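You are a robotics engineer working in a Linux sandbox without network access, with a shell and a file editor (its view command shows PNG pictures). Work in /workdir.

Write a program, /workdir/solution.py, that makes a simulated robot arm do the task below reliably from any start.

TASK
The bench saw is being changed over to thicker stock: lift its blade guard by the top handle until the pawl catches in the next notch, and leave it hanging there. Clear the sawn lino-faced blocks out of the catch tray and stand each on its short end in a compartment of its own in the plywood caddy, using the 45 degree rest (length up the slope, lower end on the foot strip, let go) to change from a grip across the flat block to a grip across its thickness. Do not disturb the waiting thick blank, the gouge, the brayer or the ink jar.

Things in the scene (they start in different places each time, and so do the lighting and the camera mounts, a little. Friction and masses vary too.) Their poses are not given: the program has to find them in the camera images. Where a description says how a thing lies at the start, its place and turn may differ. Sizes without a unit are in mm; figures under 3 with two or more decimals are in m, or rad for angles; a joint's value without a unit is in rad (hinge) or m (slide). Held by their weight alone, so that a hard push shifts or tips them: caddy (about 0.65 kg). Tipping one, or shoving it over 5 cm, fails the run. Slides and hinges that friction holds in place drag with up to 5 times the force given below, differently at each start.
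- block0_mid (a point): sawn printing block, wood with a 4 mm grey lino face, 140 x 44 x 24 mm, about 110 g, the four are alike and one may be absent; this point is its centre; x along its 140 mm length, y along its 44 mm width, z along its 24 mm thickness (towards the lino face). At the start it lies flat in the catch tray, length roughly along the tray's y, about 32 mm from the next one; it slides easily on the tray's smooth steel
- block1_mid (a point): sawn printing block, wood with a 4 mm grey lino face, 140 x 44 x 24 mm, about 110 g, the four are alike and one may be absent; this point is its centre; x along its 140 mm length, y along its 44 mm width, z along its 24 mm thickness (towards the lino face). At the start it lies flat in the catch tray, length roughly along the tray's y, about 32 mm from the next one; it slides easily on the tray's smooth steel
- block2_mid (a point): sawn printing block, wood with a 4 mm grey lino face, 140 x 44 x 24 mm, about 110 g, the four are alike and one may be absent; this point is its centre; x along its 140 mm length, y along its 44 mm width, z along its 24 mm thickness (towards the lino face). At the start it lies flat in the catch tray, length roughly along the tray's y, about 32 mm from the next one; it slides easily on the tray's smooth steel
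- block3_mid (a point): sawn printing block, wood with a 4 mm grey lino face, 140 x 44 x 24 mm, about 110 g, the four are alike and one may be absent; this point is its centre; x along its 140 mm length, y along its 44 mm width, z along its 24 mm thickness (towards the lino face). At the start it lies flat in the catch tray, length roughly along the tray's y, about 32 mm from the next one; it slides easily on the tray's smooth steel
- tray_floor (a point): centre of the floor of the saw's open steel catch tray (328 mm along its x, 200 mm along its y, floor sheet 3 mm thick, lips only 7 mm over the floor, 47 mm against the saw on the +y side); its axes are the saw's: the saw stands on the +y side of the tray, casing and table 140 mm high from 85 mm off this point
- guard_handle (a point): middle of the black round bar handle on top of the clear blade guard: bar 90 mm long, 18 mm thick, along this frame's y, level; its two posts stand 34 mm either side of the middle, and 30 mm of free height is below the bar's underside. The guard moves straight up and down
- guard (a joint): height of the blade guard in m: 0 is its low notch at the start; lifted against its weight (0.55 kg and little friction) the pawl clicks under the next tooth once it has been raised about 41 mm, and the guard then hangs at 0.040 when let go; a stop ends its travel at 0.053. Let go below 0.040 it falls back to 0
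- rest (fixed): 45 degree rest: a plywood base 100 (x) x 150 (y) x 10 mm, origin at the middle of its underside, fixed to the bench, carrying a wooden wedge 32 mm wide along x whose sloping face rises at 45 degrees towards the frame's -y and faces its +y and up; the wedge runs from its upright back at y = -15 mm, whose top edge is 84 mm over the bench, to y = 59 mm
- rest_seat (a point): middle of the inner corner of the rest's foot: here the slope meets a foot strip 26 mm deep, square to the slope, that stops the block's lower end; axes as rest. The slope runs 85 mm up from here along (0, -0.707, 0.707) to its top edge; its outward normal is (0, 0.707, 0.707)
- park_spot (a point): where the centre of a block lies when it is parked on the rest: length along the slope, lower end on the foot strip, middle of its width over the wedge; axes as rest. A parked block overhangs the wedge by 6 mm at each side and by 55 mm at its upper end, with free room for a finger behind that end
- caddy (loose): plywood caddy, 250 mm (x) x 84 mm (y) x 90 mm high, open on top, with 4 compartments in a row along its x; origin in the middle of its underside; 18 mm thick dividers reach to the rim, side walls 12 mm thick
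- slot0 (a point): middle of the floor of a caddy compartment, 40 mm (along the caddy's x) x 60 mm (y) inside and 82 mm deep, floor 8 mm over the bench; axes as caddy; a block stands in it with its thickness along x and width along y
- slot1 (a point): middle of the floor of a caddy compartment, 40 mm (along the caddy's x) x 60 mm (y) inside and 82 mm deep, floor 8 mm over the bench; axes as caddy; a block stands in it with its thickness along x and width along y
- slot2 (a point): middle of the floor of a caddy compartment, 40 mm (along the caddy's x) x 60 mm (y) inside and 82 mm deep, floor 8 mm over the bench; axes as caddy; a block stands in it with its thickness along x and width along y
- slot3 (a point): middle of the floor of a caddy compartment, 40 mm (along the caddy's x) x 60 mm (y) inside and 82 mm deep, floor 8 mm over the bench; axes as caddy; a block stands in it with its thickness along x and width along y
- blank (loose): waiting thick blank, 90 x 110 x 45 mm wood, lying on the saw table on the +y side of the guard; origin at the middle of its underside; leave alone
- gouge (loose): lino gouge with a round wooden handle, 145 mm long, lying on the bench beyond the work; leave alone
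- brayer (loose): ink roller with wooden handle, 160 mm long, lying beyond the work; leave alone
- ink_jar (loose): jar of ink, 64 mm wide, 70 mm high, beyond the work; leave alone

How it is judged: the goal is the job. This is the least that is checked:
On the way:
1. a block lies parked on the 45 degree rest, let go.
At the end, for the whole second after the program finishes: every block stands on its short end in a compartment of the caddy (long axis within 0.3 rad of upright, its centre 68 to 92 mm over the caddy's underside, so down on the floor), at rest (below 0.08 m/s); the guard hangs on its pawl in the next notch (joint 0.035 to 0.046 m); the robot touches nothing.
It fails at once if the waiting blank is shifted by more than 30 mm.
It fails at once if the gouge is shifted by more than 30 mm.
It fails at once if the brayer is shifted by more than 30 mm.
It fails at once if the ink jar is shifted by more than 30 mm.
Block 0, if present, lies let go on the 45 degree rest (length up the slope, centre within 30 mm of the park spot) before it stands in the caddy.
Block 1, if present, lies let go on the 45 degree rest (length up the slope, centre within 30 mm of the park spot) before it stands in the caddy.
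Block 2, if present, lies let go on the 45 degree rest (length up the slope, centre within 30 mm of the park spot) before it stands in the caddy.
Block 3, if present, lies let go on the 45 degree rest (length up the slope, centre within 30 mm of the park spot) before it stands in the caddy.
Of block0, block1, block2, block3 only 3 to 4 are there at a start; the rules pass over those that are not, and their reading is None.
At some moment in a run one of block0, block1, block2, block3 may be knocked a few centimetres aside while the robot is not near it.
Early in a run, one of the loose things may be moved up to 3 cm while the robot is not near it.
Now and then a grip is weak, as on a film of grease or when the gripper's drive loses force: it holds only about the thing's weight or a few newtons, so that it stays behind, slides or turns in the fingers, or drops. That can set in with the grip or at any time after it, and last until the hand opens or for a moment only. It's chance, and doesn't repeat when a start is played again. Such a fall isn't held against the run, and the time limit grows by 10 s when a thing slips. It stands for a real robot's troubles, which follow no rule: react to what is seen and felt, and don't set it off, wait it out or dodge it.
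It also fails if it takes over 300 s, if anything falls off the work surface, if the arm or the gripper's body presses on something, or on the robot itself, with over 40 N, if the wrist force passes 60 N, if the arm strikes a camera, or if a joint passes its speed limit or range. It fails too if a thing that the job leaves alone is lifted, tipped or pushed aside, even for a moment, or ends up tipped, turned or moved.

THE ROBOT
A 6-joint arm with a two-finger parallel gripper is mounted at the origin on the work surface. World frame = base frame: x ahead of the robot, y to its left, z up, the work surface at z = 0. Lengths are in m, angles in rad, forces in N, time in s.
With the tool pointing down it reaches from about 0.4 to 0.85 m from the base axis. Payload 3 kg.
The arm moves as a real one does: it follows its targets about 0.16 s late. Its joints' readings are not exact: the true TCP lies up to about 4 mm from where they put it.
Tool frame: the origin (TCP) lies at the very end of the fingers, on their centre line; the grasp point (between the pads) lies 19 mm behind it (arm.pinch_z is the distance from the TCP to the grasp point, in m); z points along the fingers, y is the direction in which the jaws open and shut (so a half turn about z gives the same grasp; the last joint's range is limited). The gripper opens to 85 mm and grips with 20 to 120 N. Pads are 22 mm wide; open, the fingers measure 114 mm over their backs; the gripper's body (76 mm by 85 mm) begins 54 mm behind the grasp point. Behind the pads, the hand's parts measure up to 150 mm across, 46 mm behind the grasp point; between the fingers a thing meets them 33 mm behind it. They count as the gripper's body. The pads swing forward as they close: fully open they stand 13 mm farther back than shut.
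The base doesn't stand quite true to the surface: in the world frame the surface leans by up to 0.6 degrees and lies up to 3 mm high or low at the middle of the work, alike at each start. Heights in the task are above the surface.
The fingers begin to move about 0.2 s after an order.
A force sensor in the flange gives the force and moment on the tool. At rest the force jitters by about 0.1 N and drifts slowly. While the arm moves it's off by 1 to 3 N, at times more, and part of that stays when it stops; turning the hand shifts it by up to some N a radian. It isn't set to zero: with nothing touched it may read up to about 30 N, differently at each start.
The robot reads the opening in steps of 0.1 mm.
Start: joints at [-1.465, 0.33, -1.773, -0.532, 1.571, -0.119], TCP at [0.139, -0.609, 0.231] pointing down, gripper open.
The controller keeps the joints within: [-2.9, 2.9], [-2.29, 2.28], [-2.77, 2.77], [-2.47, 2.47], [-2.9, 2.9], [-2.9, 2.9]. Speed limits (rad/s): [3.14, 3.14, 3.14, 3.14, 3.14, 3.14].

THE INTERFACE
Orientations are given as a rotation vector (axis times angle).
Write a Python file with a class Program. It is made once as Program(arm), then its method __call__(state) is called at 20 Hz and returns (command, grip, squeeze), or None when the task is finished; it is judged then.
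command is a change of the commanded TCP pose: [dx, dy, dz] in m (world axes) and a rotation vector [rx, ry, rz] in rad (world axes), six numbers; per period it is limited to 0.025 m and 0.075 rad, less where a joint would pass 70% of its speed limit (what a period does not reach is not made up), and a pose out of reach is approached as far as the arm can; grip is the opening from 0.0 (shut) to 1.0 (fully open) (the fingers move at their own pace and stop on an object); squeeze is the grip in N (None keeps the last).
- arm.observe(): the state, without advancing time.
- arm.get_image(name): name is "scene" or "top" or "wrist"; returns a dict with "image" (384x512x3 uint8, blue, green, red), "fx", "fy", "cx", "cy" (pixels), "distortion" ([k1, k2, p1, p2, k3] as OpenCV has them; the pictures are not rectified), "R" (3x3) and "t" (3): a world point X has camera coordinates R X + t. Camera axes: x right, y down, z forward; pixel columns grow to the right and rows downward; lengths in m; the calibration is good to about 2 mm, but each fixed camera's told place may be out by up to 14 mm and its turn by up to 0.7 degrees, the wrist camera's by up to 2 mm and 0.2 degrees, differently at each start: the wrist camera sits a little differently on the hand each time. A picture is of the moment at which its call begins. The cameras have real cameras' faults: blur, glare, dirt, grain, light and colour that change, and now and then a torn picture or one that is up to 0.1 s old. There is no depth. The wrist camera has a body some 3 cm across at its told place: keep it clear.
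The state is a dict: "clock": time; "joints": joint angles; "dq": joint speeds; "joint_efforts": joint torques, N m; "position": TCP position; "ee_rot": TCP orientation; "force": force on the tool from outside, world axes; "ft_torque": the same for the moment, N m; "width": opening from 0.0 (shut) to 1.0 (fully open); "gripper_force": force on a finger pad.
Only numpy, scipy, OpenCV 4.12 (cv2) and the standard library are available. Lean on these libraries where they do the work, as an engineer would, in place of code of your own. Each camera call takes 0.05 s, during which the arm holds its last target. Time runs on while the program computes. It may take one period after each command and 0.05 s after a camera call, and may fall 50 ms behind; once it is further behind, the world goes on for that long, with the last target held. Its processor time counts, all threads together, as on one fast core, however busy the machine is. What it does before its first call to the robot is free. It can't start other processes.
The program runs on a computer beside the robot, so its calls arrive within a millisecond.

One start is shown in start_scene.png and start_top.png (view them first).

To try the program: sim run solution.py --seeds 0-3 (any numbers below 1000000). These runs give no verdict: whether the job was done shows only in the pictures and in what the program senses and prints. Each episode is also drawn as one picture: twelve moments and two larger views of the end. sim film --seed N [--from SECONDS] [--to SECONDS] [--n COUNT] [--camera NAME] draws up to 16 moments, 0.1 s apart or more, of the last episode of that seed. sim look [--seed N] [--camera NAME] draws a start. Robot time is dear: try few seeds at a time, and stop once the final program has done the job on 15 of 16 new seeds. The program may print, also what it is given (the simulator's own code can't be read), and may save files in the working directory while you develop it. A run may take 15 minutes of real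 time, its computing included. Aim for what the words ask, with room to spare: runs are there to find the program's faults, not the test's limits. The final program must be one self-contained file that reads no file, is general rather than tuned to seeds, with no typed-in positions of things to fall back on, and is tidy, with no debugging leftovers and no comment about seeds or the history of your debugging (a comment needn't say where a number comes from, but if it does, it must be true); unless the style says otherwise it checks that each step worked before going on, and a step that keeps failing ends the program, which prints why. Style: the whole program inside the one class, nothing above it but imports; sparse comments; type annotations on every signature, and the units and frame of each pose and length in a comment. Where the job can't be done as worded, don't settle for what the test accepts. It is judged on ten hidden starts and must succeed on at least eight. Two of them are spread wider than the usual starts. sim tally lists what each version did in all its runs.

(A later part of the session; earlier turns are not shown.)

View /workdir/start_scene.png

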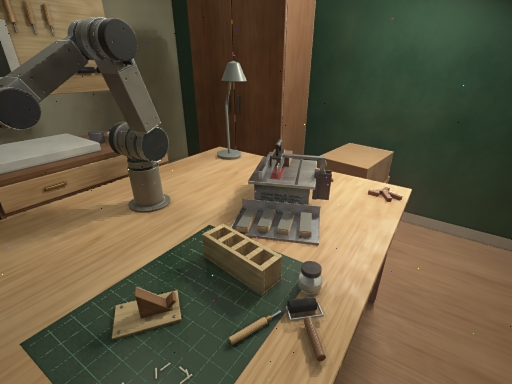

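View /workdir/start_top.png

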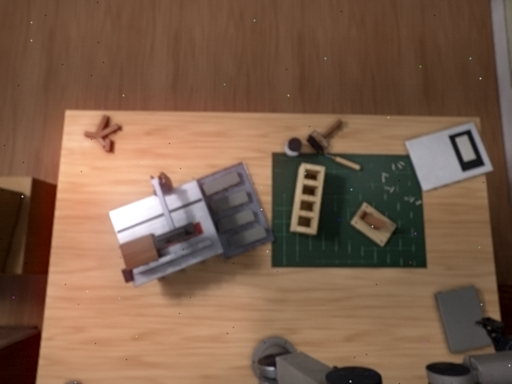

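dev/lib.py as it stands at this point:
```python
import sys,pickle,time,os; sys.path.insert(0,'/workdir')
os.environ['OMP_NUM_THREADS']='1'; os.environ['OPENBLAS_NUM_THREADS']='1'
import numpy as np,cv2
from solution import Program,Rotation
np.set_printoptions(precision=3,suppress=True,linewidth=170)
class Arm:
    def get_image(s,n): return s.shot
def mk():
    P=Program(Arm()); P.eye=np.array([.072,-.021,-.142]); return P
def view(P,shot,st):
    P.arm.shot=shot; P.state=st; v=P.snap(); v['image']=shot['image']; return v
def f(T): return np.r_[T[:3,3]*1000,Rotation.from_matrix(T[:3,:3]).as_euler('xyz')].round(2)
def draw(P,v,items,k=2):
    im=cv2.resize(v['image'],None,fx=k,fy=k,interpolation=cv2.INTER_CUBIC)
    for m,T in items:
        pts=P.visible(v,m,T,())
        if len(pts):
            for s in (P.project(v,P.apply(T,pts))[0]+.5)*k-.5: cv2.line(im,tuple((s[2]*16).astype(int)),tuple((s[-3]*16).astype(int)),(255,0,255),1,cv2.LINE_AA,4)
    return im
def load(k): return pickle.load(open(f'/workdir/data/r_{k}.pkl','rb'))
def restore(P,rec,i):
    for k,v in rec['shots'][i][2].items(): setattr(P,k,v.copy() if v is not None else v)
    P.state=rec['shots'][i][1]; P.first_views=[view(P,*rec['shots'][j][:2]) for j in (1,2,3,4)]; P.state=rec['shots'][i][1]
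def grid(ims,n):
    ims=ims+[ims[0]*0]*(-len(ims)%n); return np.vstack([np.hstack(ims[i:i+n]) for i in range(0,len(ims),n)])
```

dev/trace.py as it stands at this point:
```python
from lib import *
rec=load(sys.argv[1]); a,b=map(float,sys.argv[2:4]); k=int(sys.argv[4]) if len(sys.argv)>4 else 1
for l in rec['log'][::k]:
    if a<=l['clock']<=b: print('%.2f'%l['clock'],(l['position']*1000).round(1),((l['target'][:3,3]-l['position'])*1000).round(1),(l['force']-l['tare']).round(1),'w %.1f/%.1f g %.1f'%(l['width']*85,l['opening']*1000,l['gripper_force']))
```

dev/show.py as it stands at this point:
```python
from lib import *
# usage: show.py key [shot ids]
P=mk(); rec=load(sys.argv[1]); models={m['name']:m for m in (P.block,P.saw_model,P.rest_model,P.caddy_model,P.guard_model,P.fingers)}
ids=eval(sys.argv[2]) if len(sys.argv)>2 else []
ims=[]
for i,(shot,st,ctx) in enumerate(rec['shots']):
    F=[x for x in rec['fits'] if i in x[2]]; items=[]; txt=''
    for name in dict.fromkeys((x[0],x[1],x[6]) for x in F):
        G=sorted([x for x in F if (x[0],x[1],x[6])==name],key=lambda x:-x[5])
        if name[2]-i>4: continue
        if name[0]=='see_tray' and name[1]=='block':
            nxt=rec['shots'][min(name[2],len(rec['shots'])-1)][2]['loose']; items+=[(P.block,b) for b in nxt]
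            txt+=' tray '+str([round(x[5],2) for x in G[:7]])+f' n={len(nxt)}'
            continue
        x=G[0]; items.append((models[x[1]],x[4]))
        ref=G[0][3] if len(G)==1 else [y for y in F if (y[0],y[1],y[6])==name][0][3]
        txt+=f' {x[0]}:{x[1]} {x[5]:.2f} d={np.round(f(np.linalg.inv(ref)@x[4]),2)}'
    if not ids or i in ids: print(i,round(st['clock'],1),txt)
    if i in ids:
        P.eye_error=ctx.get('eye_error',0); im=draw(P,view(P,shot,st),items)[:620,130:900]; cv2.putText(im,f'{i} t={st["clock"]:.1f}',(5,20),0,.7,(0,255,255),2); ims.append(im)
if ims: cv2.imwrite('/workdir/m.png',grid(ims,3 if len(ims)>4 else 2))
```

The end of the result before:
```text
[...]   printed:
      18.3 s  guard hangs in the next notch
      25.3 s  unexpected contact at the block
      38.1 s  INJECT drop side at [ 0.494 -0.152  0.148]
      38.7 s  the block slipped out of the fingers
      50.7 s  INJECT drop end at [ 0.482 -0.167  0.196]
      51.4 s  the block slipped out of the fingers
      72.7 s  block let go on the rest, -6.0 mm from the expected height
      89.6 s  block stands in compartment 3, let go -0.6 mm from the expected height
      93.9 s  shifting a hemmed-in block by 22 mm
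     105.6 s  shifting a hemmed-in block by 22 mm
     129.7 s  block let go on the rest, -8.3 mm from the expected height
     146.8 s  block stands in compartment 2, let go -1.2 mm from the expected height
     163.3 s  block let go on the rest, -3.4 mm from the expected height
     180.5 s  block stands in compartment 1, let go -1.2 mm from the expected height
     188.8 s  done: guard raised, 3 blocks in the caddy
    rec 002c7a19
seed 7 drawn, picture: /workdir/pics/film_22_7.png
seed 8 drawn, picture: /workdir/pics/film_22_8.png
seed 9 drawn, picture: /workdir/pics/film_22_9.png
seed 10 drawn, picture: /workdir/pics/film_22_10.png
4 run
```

```bash
cd /workdir; cat > dev/tray.py <<'E'
from lib import *
P=mk(); ims=[]
keys=sys.argv[1:] 
for k in keys:
    rec=load(k); print(k)
    for ids in dict.fromkeys(tuple(x[2]) for x in rec['fits'] if x[0] in('see_tray',) and x[1]=='block'):
        restore(P,rec,ids[0]); views=[view(P,*rec['shots'][i][:2]) for i in ids]
        fit=P.fit; L=[]
        def ff(*a): r=fit(*a); L.append(r); return r
        P.fit=ff; bl=P.see_tray(views); P.fit=fit
        out=[]; seen=[]
        for b,s in sorted(L[9:],key=lambda a:-a[1]):
            ok=any(b is x for x in bl)
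            if ok or (not P.overlaps(b,seen) and s>.33):
                q=f(np.linalg.inv(P.saw)@b); out.append(f"{'*' if ok else ' '}({q[0]:.0f},{q[1]:.0f},{q[2]:.0f}) {s:.2f} w{P.woodiness(b,views):.2f}"); seen.append(b)
        print('  ',ids,' '.join(out[:6]))
        if len(ims)<2*(keys.index(k)+1): ims+=[draw(P,v,[(P.block,b) for b in bl])[100:520,130:900] for v in views]
cv2.imwrite('m.png',grid(ims,2))
E
sed -i 's/while f.f_code.co_name.startswith(.<.): f = f.f_back/while f.f_code.co_name.startswith(("<","best_fit")): f = f.f_back/' dev/wrap.txt
python3 dev/tray.py 001a3d9c 003ec33a 002386a4 0003dbe3 002c7a19
```

View /workdir/m.png

```text
001a3d9c
   (7, 8) *(116,2,14) 0.66 w0.56 *(44,7,14) 0.65 w0.35 *(-33,1,14) 0.63 w0.34  (-82,87,25) 0.41 w0.00
   (9, 10) *(59,7,14) 0.72 w0.37 *(116,3,14) 0.67 w0.67 *(-33,2,14) 0.64 w0.32  (-34,87,25) 0.45 w0.00
   (11, 12) *(-38,2,14) 0.64 w0.32 *(69,8,15) 0.61 w0.40  (111,4,14) 0.51 w0.11  (63,88,25) 0.39 w0.00  (-81,88,25) 0.37 w0.00
   (13, 14) *(-38,2,14) 0.63 w0.33 *(69,8,15) 0.61 w0.40  (111,4,14) 0.51 w0.11  (-82,88,25) 0.40 w0.00  (63,88,25) 0.39 w0.00
   (18, 19) *(68,8,14) 0.67 w0.40 *(-38,2,14) 0.64 w0.33 *(114,4,15) 0.53 w0.20  (-39,88,25) 0.42 w0.00
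   (25, 26) *(132,-31,14) 0.68 w0.69 *(69,7,14) 0.67 w0.41  (-53,87,25) 0.41 w0.00
   (32, 33) *(68,7,14) 0.65 w0.40  (63,88,25) 0.42 w0.00  (-84,88,25) 0.39 w0.00
   (39, 40)  (-36,87,25) 0.41 w0.00
003ec33a
   (7, 8) *(-39,-10,14) 0.59 w0.24 *(-111,2,15) 0.58 w0.42  (67,88,25) 0.52 w0.00  (-74,90,25) 0.42 w0.00  (-29,-90,25) 0.41 w0.00
   (9, 10) *(-44,-10,14) 0.61 w0.24 *(108,7,15) 0.60 w0.32 *(-107,15,14) 0.55 w0.42  (59,89,25) 0.49 w0.00  (66,-86,25) 0.39 w0.00
   (11, 12) *(-44,-10,14) 0.65 w0.25 *(108,7,15) 0.59 w0.42 *(-95,17,14) 0.54 w0.37  (91,89,25) 0.48 w0.00  (65,-86,25) 0.41 w0.00
   (13, 14) *(-44,-10,14) 0.65 w0.25 *(108,7,15) 0.60 w0.37 *(-94,17,15) 0.54 w0.40  (63,89,25) 0.47 w0.00  (66,-86,25) 0.39 w0.00
   (20, 21) *(-44,-10,14) 0.65 w0.25 *(-94,23,14) 0.57 w0.42  (66,89,25) 0.50 w0.00
   (22, 23) *(-44,-10,14) 0.63 w0.25 *(-105,17,15) 0.55 w0.49  (64,89,25) 0.49 w0.00
   (24, 25) *(-30,-10,14) 0.58 w0.26 *(-105,17,15) 0.55 w0.36  (57,88,25) 0.49 w0.00
   (31, 32)  (64,89,25) 0.45 w0.00  (-72,90,25) 0.40 w0.00
   (38, 39)  (65,89,25) 0.48 w0.00  (-72,90,25) 0.40 w0.00
   (45, 46)  (59,89,25) 0.47 w0.00  (-90,90,25) 0.37 w0.00
002386a4
   (7, 8) *(112,0,15) 0.57 w0.50 *(-41,-6,14) 0.56 w0.36  (65,88,25) 0.40 w0.00  (-10,-86,25) 0.38 w0.00
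   (16, 17) *(-1,-30,15) 0.50 w0.29
   (34, 35) *(-1,-30,15) 0.51 w0.30
   (39, 40) *(2,-29,15) 0.48 w0.24
   (50, 51) *(2,-29,15) 0.54 w0.27
   (55, 56) *(2,-29,15) 0.53 w0.29
   (60, 61) *(5,-30,15) 0.50 w0.22
   (65, 66) *(7,-29,15) 0.51 w0.18
0003dbe3
   (7, 8) *(-111,-3,14) 0.60 w0.31 *(50,22,14) 0.58 w0.29 *(-36,-6,14) 0.57 w0.23  (-57,-87,25) 0.42 w0.00  (-48,89,25) 0.36 w0.00
   (16, 17) *(-117,-3,14) 0.60 w0.37  (-88,88,25) 0.35 w0.00  (-62,-87,25) 0.33 w0.00
   (36, 37) *(-117,-3,14) 0.58 w0.37  (-88,88,25) 0.36 w0.00
   (43, 44)  (-8,88,25) 0.34 w0.00
   (58, 59) 
002c7a19
   (7, 8) *(-112,2,14) 0.64 w0.43 *(117,-8,14) 0.61 w0.47 *(2,8,15) 0.60 w0.42  (44,-86,25) 0.35 w0.00  (67,88,25) 0.35 w0.00
   (10, 11) *(-112,2,14) 0.66 w0.43 *(117,-8,14) 0.62 w0.45 *(2,8,15) 0.61 w0.39  (45,6,15) 0.49 w0.01  (-43,88,25) 0.37 w0.00  (62,-87,25) 0.34 w0.00
   (19, 20) *(-112,3,14) 0.64 w0.53 *(2,8,15) 0.62 w0.51 *(48,6,14) 0.52 w0.23  (-43,88,25) 0.37 w0.00
   (26, 27) *(2,8,15) 0.62 w0.54 *(45,6,15) 0.50 w0.17  (65,89,25) 0.37 w0.03
   (28, 29) *(2,8,14) 0.70 w0.65 *(60,7,14) 0.62 w0.58  (64,88,25) 0.36 w0.07
   (30, 31) *(2,8,14) 0.67 w0.58 *(76,6,14) 0.62 w0.56  (-13,88,25) 0.36 w0.00
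   (37, 38) *(2,8,14) 0.64 w0.56  (-39,88,25) 0.33 w0.00
   (44, 45)
```

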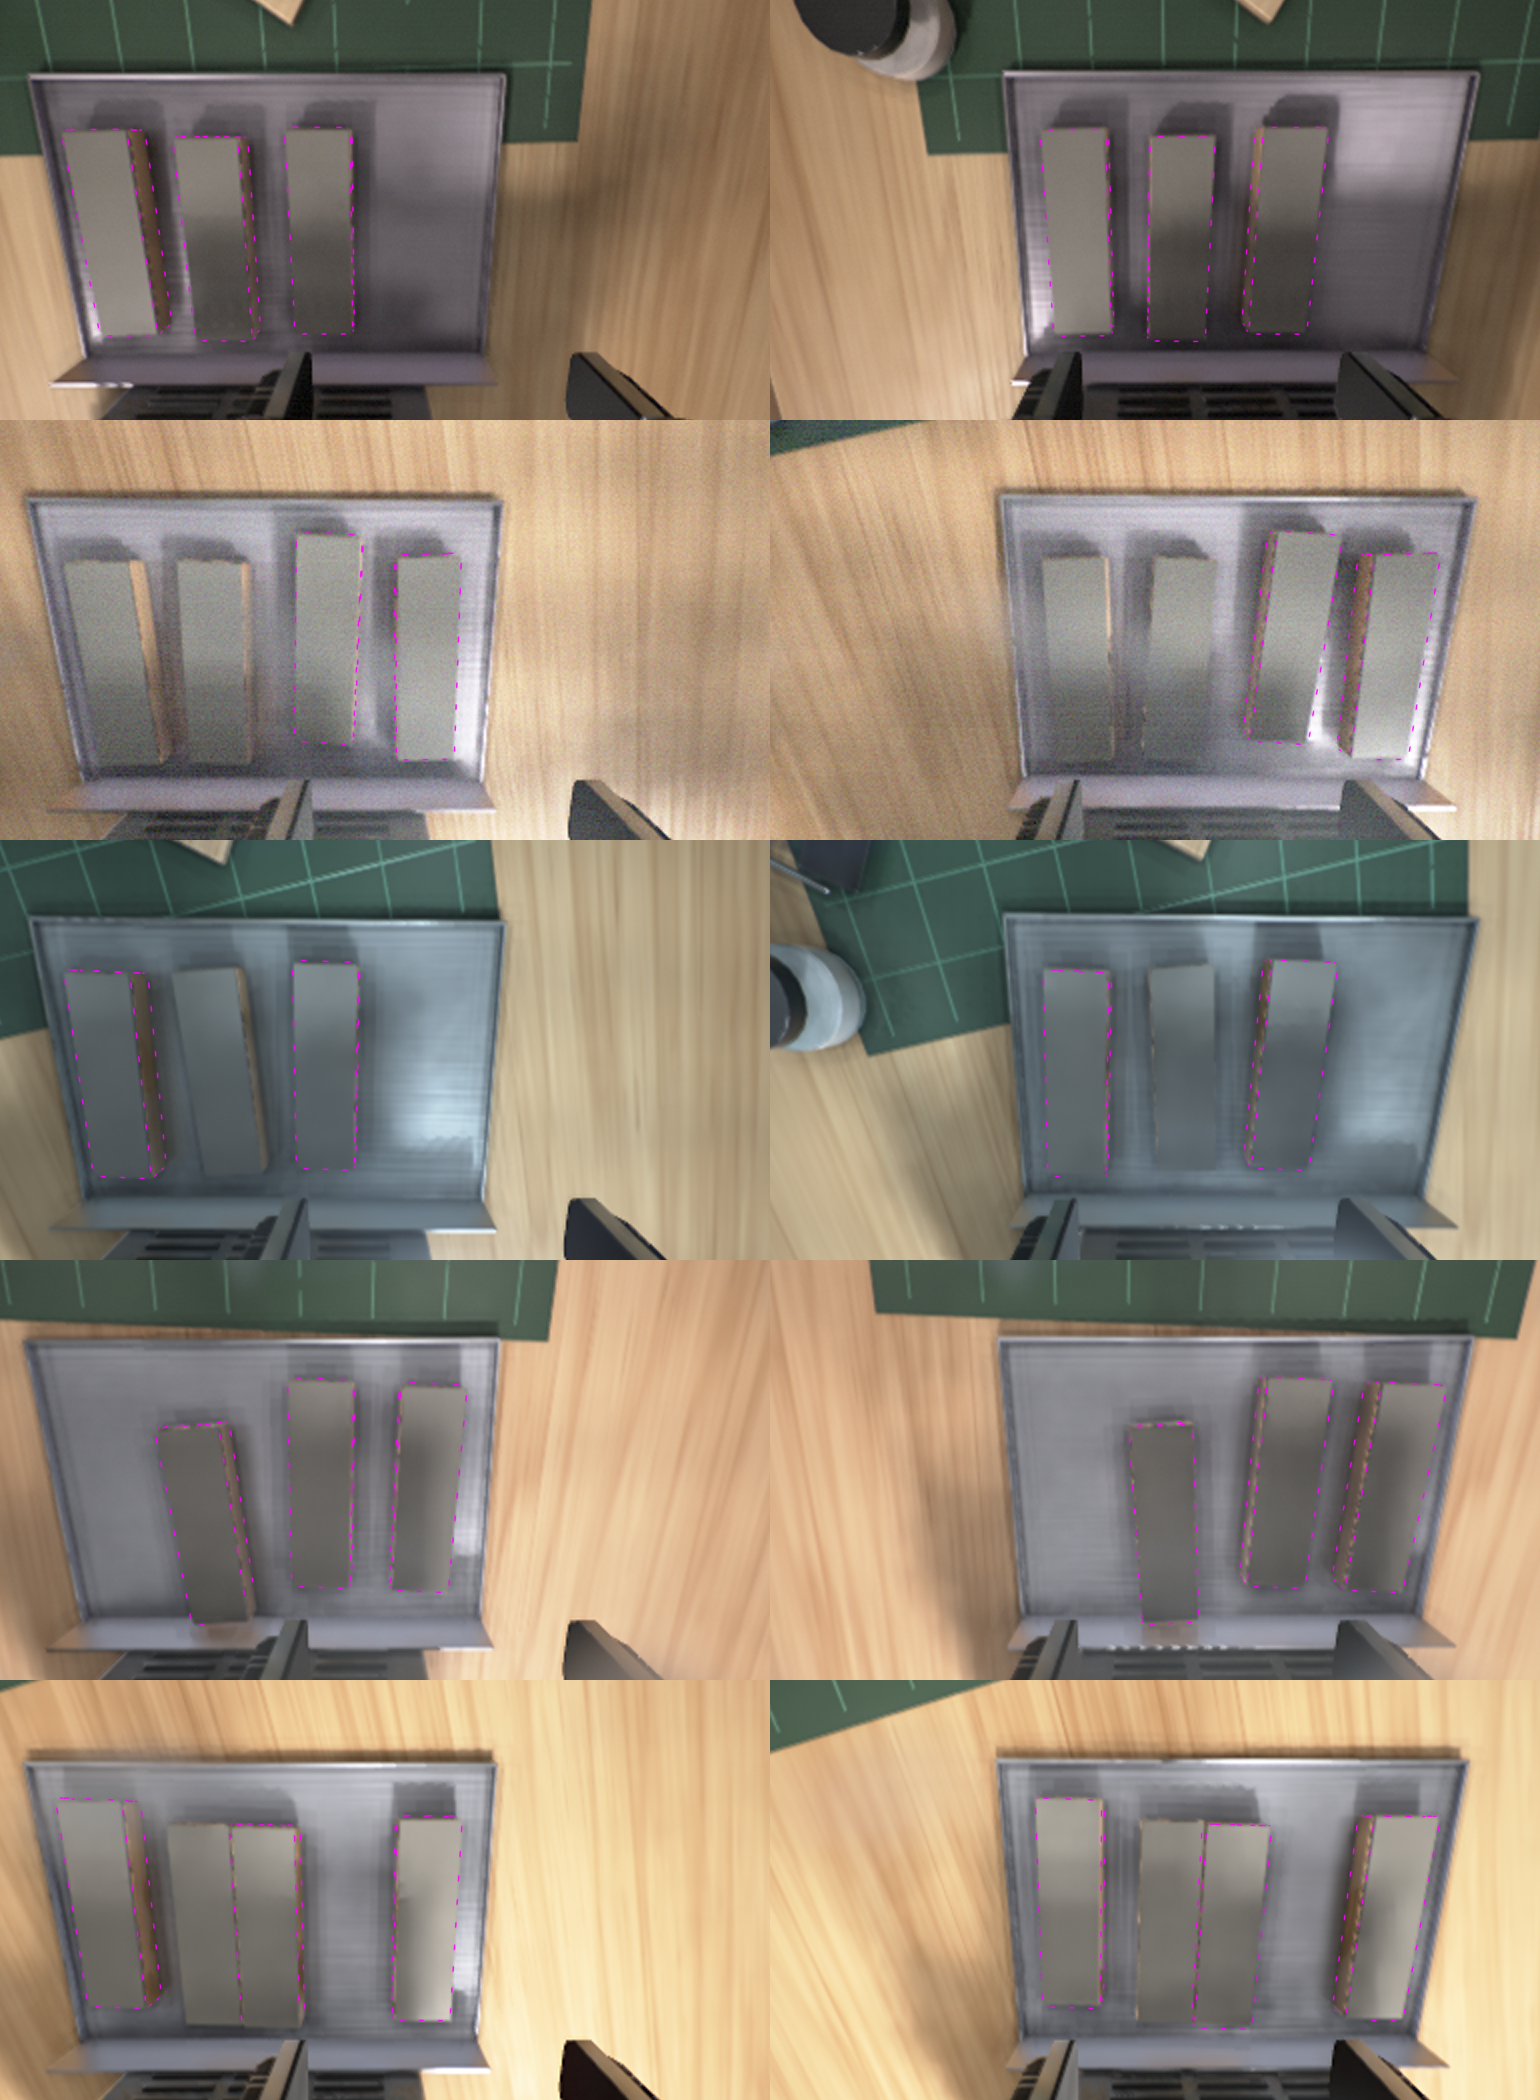

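```bash
cd /workdir; sed -i "s/F=\[x for x in rec\['fits'\] if i in x\[2\]\]/F=[x for x in rec['fits'] if i in x[2] and x[6]-i<=4]/" dev/show.py
python3 dev/show.py 002386a4 "[34,35,36,37,47,48,49,53,54]"; cp m.png m2.png;  python3 dev/trace.py 002386a4 117.5 118.6 2;  python3 dev/trace.py 002386a4 148.2 149.2 1; python3 dev/show.py 0003dbe3 "range(26,35)"; python3 dev/trace.py 0003dbe3 92.6 93.6 2; python3 dev/trace.py 001a3d9c 48.5 49.3 1
```

View /workdir/m2.png

View /workdir/m.png

```text
34 113.2  best_fit:saw 0.56 d=[-0.01  0.05 -0.05 -0.   -0.   -0.  ] tray [0.51, 0.31, 0.29, 0.29, 0.28, 0.28, 0.27] n=1
35 114.6  best_fit:saw 0.56 d=[-0.01  0.05 -0.05 -0.   -0.   -0.  ] tray [0.51, 0.31, 0.29, 0.29, 0.28, 0.28, 0.27] n=1
36 116.2  best_fit:block 0.56 d=[ 0.28 -0.38 -0.62  0.   -0.   -0.01]
37 122.3  best_fit:block 0.33 d=[ 2.38 -8.76  2.22  1.61 -0.03 -0.04]
47 146.7  best_fit:block 0.52 d=[-3.84  0.85 -0.05  0.    0.    0.01]
48 153.6  best_fit:block 0.34 d=[ 1.7  -8.48  1.55  1.6  -0.03 -0.05]
49 155.0  best_fit:block 0.34 d=[ 1.7  -8.48  1.55  1.6  -0.03 -0.05]
53 166.5  best_fit:block 0.34 d=[ 2.29 -8.58  2.11  1.61 -0.03 -0.04]
54 167.8  best_fit:block 0.34 d=[ 2.29 -8.58  2.11  1.61 -0.03 -0.04]
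117.59 [513.2  52.6  35.6] [ 0.2  0.4 -3.8] [-0.3  0.2  1.1] w 61.9/62.0 g 0.0
117.69 [513.   52.6  33.4] [ 0.4  0.4 -3.7] [-0.7 -0.2 -0.2] w 61.9/62.0 g 0.0
117.79 [512.8  52.7  31.1] [ 0.6  0.4 -3.6] [-0.6 -0.1  0.5] w 61.9/62.0 g 0.0
117.89 [512.5  52.7  28.8] [ 0.9  0.4 -3.4] [-0.6 -0.1  0. ] w 61.9/62.0 g 0.0
117.99 [512.2  52.6  26.4] [ 1.1  0.4 -3.3] [-0.7 -0.   0.4] w 61.9/62.0 g 0.0
118.09 [511.9  52.7  24.1] [ 1.4  0.4 -3.1] [-0.1  0.1  0. ] w 61.9/62.0 g 0.0
118.19 [511.6  52.7  21.8] [ 1.8  0.4 -3. ] [-0.5  0.1  0.4] w 61.9/62.0 g 0.0
118.29 [511.8  52.7  20.1] [ 1.6  0.4 -3.4] [-9.4 -0.2 26.6] w 62.1/62.0 g 13.3
118.39 [513.   52.6  20.1] [-1.2  0.   1.9] [-12.   -0.2  34.6] w 62.1/62.0 g 17.3
118.49 [513.   52.7  20.4] [-1.2  0.   0.7] [1.8 0.7 8.5] w 61.9/62.0 g 4.2
118.59 [513.   52.7  20.4] [-1.1  0.   0.7] [2.2 0.1 9.2] w 61.9/62.0 g 4.4
148.21 [513.8  50.1  32.7] [ 0.5  0.1 -3.7] [-0.   0.2  1. ] w 61.9/62.0 g 0.0
148.26 [513.7  50.1  31.5] [ 0.6  0.  -3.6] [-0.3  0.2  0.5] w 61.9/62.0 g 0.0
148.31 [513.6  50.1  30.4] [ 0.7  0.1 -3.5] [-0.5  0.3  0.2] w 61.9/62.0 g 0.0
148.36 [513.4  50.2  29.2] [ 0.8  0.  -3.5] [-0.3  0.2  0.6] w 61.9/62.0 g 0.0
148.41 [513.3  50.1  28.1] [ 1.   0.1 -3.4] [-0.4  0.3  0.6] w 61.9/62.0 g 0.0
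148.46 [513.2  50.1  26.9] [ 1.1  0.1 -3.3] [-0.1  0.   0.9] w 61.9/62.0 g 0.0
148.51 [513.   50.2  25.7] [ 1.3  0.  -3.3] [-0.2 -0.1  0.7] w 61.9/62.0 g 0.0
148.56 [512.9  50.2  24.6] [ 1.4  0.  -3.2] [0.  0.1 0.6] w 61.9/62.0 g 0.0
148.61 [512.7  50.2  23.4] [ 1.6  0.  -3.1] [ 0.4 -0.   0.6] w 61.9/62.0 g 0.0
148.66 [512.5  50.2  22.2] [ 1.7  0.  -3. ] [-0.3  0.4  0.9] w 61.9/62.0 g 0.0
148.71 [512.4  50.2  21.1] [ 1.9 -0.  -2.9] [ 0.1 -0.5  0.8] w 61.9/62.0 g 0.0
148.76 [512.4  50.2  20.1] [ 1.9  0.  -3. ] [-7.1 -0.6 23.6] w 62.1/62.0 g 11.6
148.81 [513.3  50.1  20.1] [-0.9  0.   4. ] [-10.9  -0.   33.6] w 62.1/62.0 g 16.8
148.86 [513.6  50.1  20.2] [-1.2  0.   1.9] [-9.2 -0.1 28.2] w 62.1/62.0 g 14.0
148.91 [513.7  50.1  20.4] [-1.3  0.   0.7] [-2.5  0.4  8.7] w 62.1/62.0 g 4.0
148.96 [513.7  50.1  20.5] [-1.3  0.1  0.6] [-1.   0.1  1.9] w 61.9/62.0 g 0.9
149.01 [513.6  50.1  20.4] [-1.2  0.   0.7] [2.2 0.5 9.4] w 61.9/62.0 g 4.5
149.06 [513.6  50.2  20.3] [-1.2  0.   0.8] [ 3.7  0.4 12.6] w 61.9/62.0 g 6.0
149.11 [513.5  50.1  20.3] [-1.2  0.   0.8] [ 3.9  0.6 12.6] w 61.9/62.0 g 6.0
149.16 [513.6  50.2  20.3] [-1.2  0.   0.8] [ 3.8  0.6 12.7] w 61.9/62.0 g 6.0
26 71.2  best_fit:block 0.78 d=[ 0.93 -0.46  3.8   0.   -0.   -0.01]
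27 77.7  see_held:block 0.61 d=[44.89 -0.   -4.99  0.    0.    0.  ]
28 84.6  best_fit:block 0.71 d=[ 3.05  6.78 -2.17 -0.01  0.04  0.05]
29 91.1  see_held:block 0.55 d=[-1.34  0.44 -0.63  0.   -0.    0.  ] best_fit:caddy 0.69 d=[ 1.47 -0.02  0.05 -0.   -0.   -0.02]
30 95.7  see_held:block 0.54 d=[ 0.46 -0.01 -0.36  0.    0.   -0.  ]
31 102.7  best_fit:block 0.56 d=[-0.45 -3.43 11.81  1.58 -0.01 -0.01]
32 104.1  best_fit:block 0.56 d=[-0.45 -3.43 11.81  1.58 -0.01 -0.01]
33 106.7  best_fit:block 0.56 d=[-0.77  0.6   0.22  0.01  0.04  0.01]
34 112.3  see_held:block 0.66 d=[-1.2   0.99  0.23  0.   -0.   -0.01] best_fit:caddy 0.69 d=[ 0.78  1.24  0.03 -0.   -0.   -0.02]
92.66 [ 477.6 -358.2  207.6] [-0.6  1.  -5.1] [ 0.4 -0.4  0.7] w 23.2/0.0 g 50.1
92.76 [ 477.3 -357.9  204.9] [-0.3  0.7 -4.5] [ 0.  -0.3 -0.3] w 23.2/0.0 g 50.1
92.86 [ 477.1 -357.8  202.6] [-0.1  0.6 -4.3] [ 0.3 -0.5 -0. ] w 23.2/0.0 g 50.1
92.96 [ 477.1 -357.7  200.3] [-0.1  0.5 -4.1] [ 0.4 -0.3  0.3] w 23.2/0.0 g 50.1
93.06 [ 477.  -357.6  198.1] [-0.   0.4 -4. ] [ 0.3 -0.6  0.8] w 23.2/0.0 g 50.1
93.16 [ 477.  -357.6  195.9] [ 0.   0.4 -3.9] [ 0.1 -0.4  0.8] w 23.2/0.0 g 50.1
93.26 [ 477.4 -357.9  194.7] [-0.4  0.7 -4.8] [-2.1  3.4 14.4] w 23.2/0.0 g 52.2
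93.36 [ 478.1 -358.3  194.6] [-0.6  0.3  2.1] [-4.7  6.5 19.3] w 23.2/0.0 g 52.7
93.46 [ 478.  -358.3  194.6] [-0.6  0.4  5. ] [-4.8  5.6 18.7] w 23.2/0.0 g 52.7
93.56 [ 477.5 -357.7  194.6] [-0.1 -0.3 12.6] [ 3.8  1.  11.4] w 23.2/0.0 g 51.6
48.54 [632.1  71.9  27.3] [ 0.8  0.  -3.3] [-0.7 -0.6  0.1] w 61.9/62.0 g 0.0
48.59 [632.   71.9  26.2] [ 0.9  0.  -3.3] [-0.6 -0.5  0.1] w 61.9/62.0 g 0.0
48.64 [631.9  71.9  25. ] [ 1.   0.  -3.2] [-0.4 -0.8 -0.5] w 61.9/62.0 g 0.0
48.69 [631.8  71.9  23.8] [ 1.1 -0.  -3.1] [ 0.3 -0.1  0.3] w 61.9/62.0 g 0.0
48.74 [631.7  71.9  22.7] [ 1.2  0.  -3. ] [-0.1 -0.3 -0.4] w 61.9/62.0 g 0.0
48.79 [631.6  71.9  21.5] [ 1.4  0.  -2.9] [-0.1 -0.6 -0.4] w 61.9/62.0 g 0.0
48.84 [632.   71.9  21.1] [ 0.9  0.  -3.7] [-6.2 -0.7 17.6] w 61.9/62.0 g 8.6
48.89 [632.4  71.9  20.8] [-0.4  0.   4.3] [-11.3  -0.9  28.3] w 61.9/62.0 g 14.6
48.94 [632.6  71.9  20.9] [-0.6  0.   2.2] [-8.5 -1.  23.1] w 61.9/62.0 g 11.8
48.99 [632.6  71.9  20.9] [-0.6 -0.   1.2] [-8.5 -0.7 22.9] w 61.9/62.0 g 11.6
49.04 [632.6  71.9  20.9] [-0.6  0.   1.2] [-8.3 -0.6 22.8] w 61.9/62.0 g 11.6
49.09 [632.6  71.9  20.9] [-0.6  0.   1.2] [-8.2 -0.7 22.7] w 61.9/62.0 g 11.6
49.14 [632.6  71.9  20.9] [-0.6 -0.   1.2] [-8.3 -0.9 22.8] w 61.9/62.0 g 11.6
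49.19 [632.6  71.9  20.9] [-0.6  0.   1.2] [ 0.   0.2 -0.1] w 61.9/73.9 g 11.6
49.24 [632.6  71.9  20.9] [-0.6  0.   1.2] [-0.   0.1 -0.1] w 61.9/73.9 g 11.6
49.29 [632.6  71.9  20.9] [-0.6  0.   1.2] [ 0.   0.2 -0.2] w 61.9/73.9 g 11.6
```

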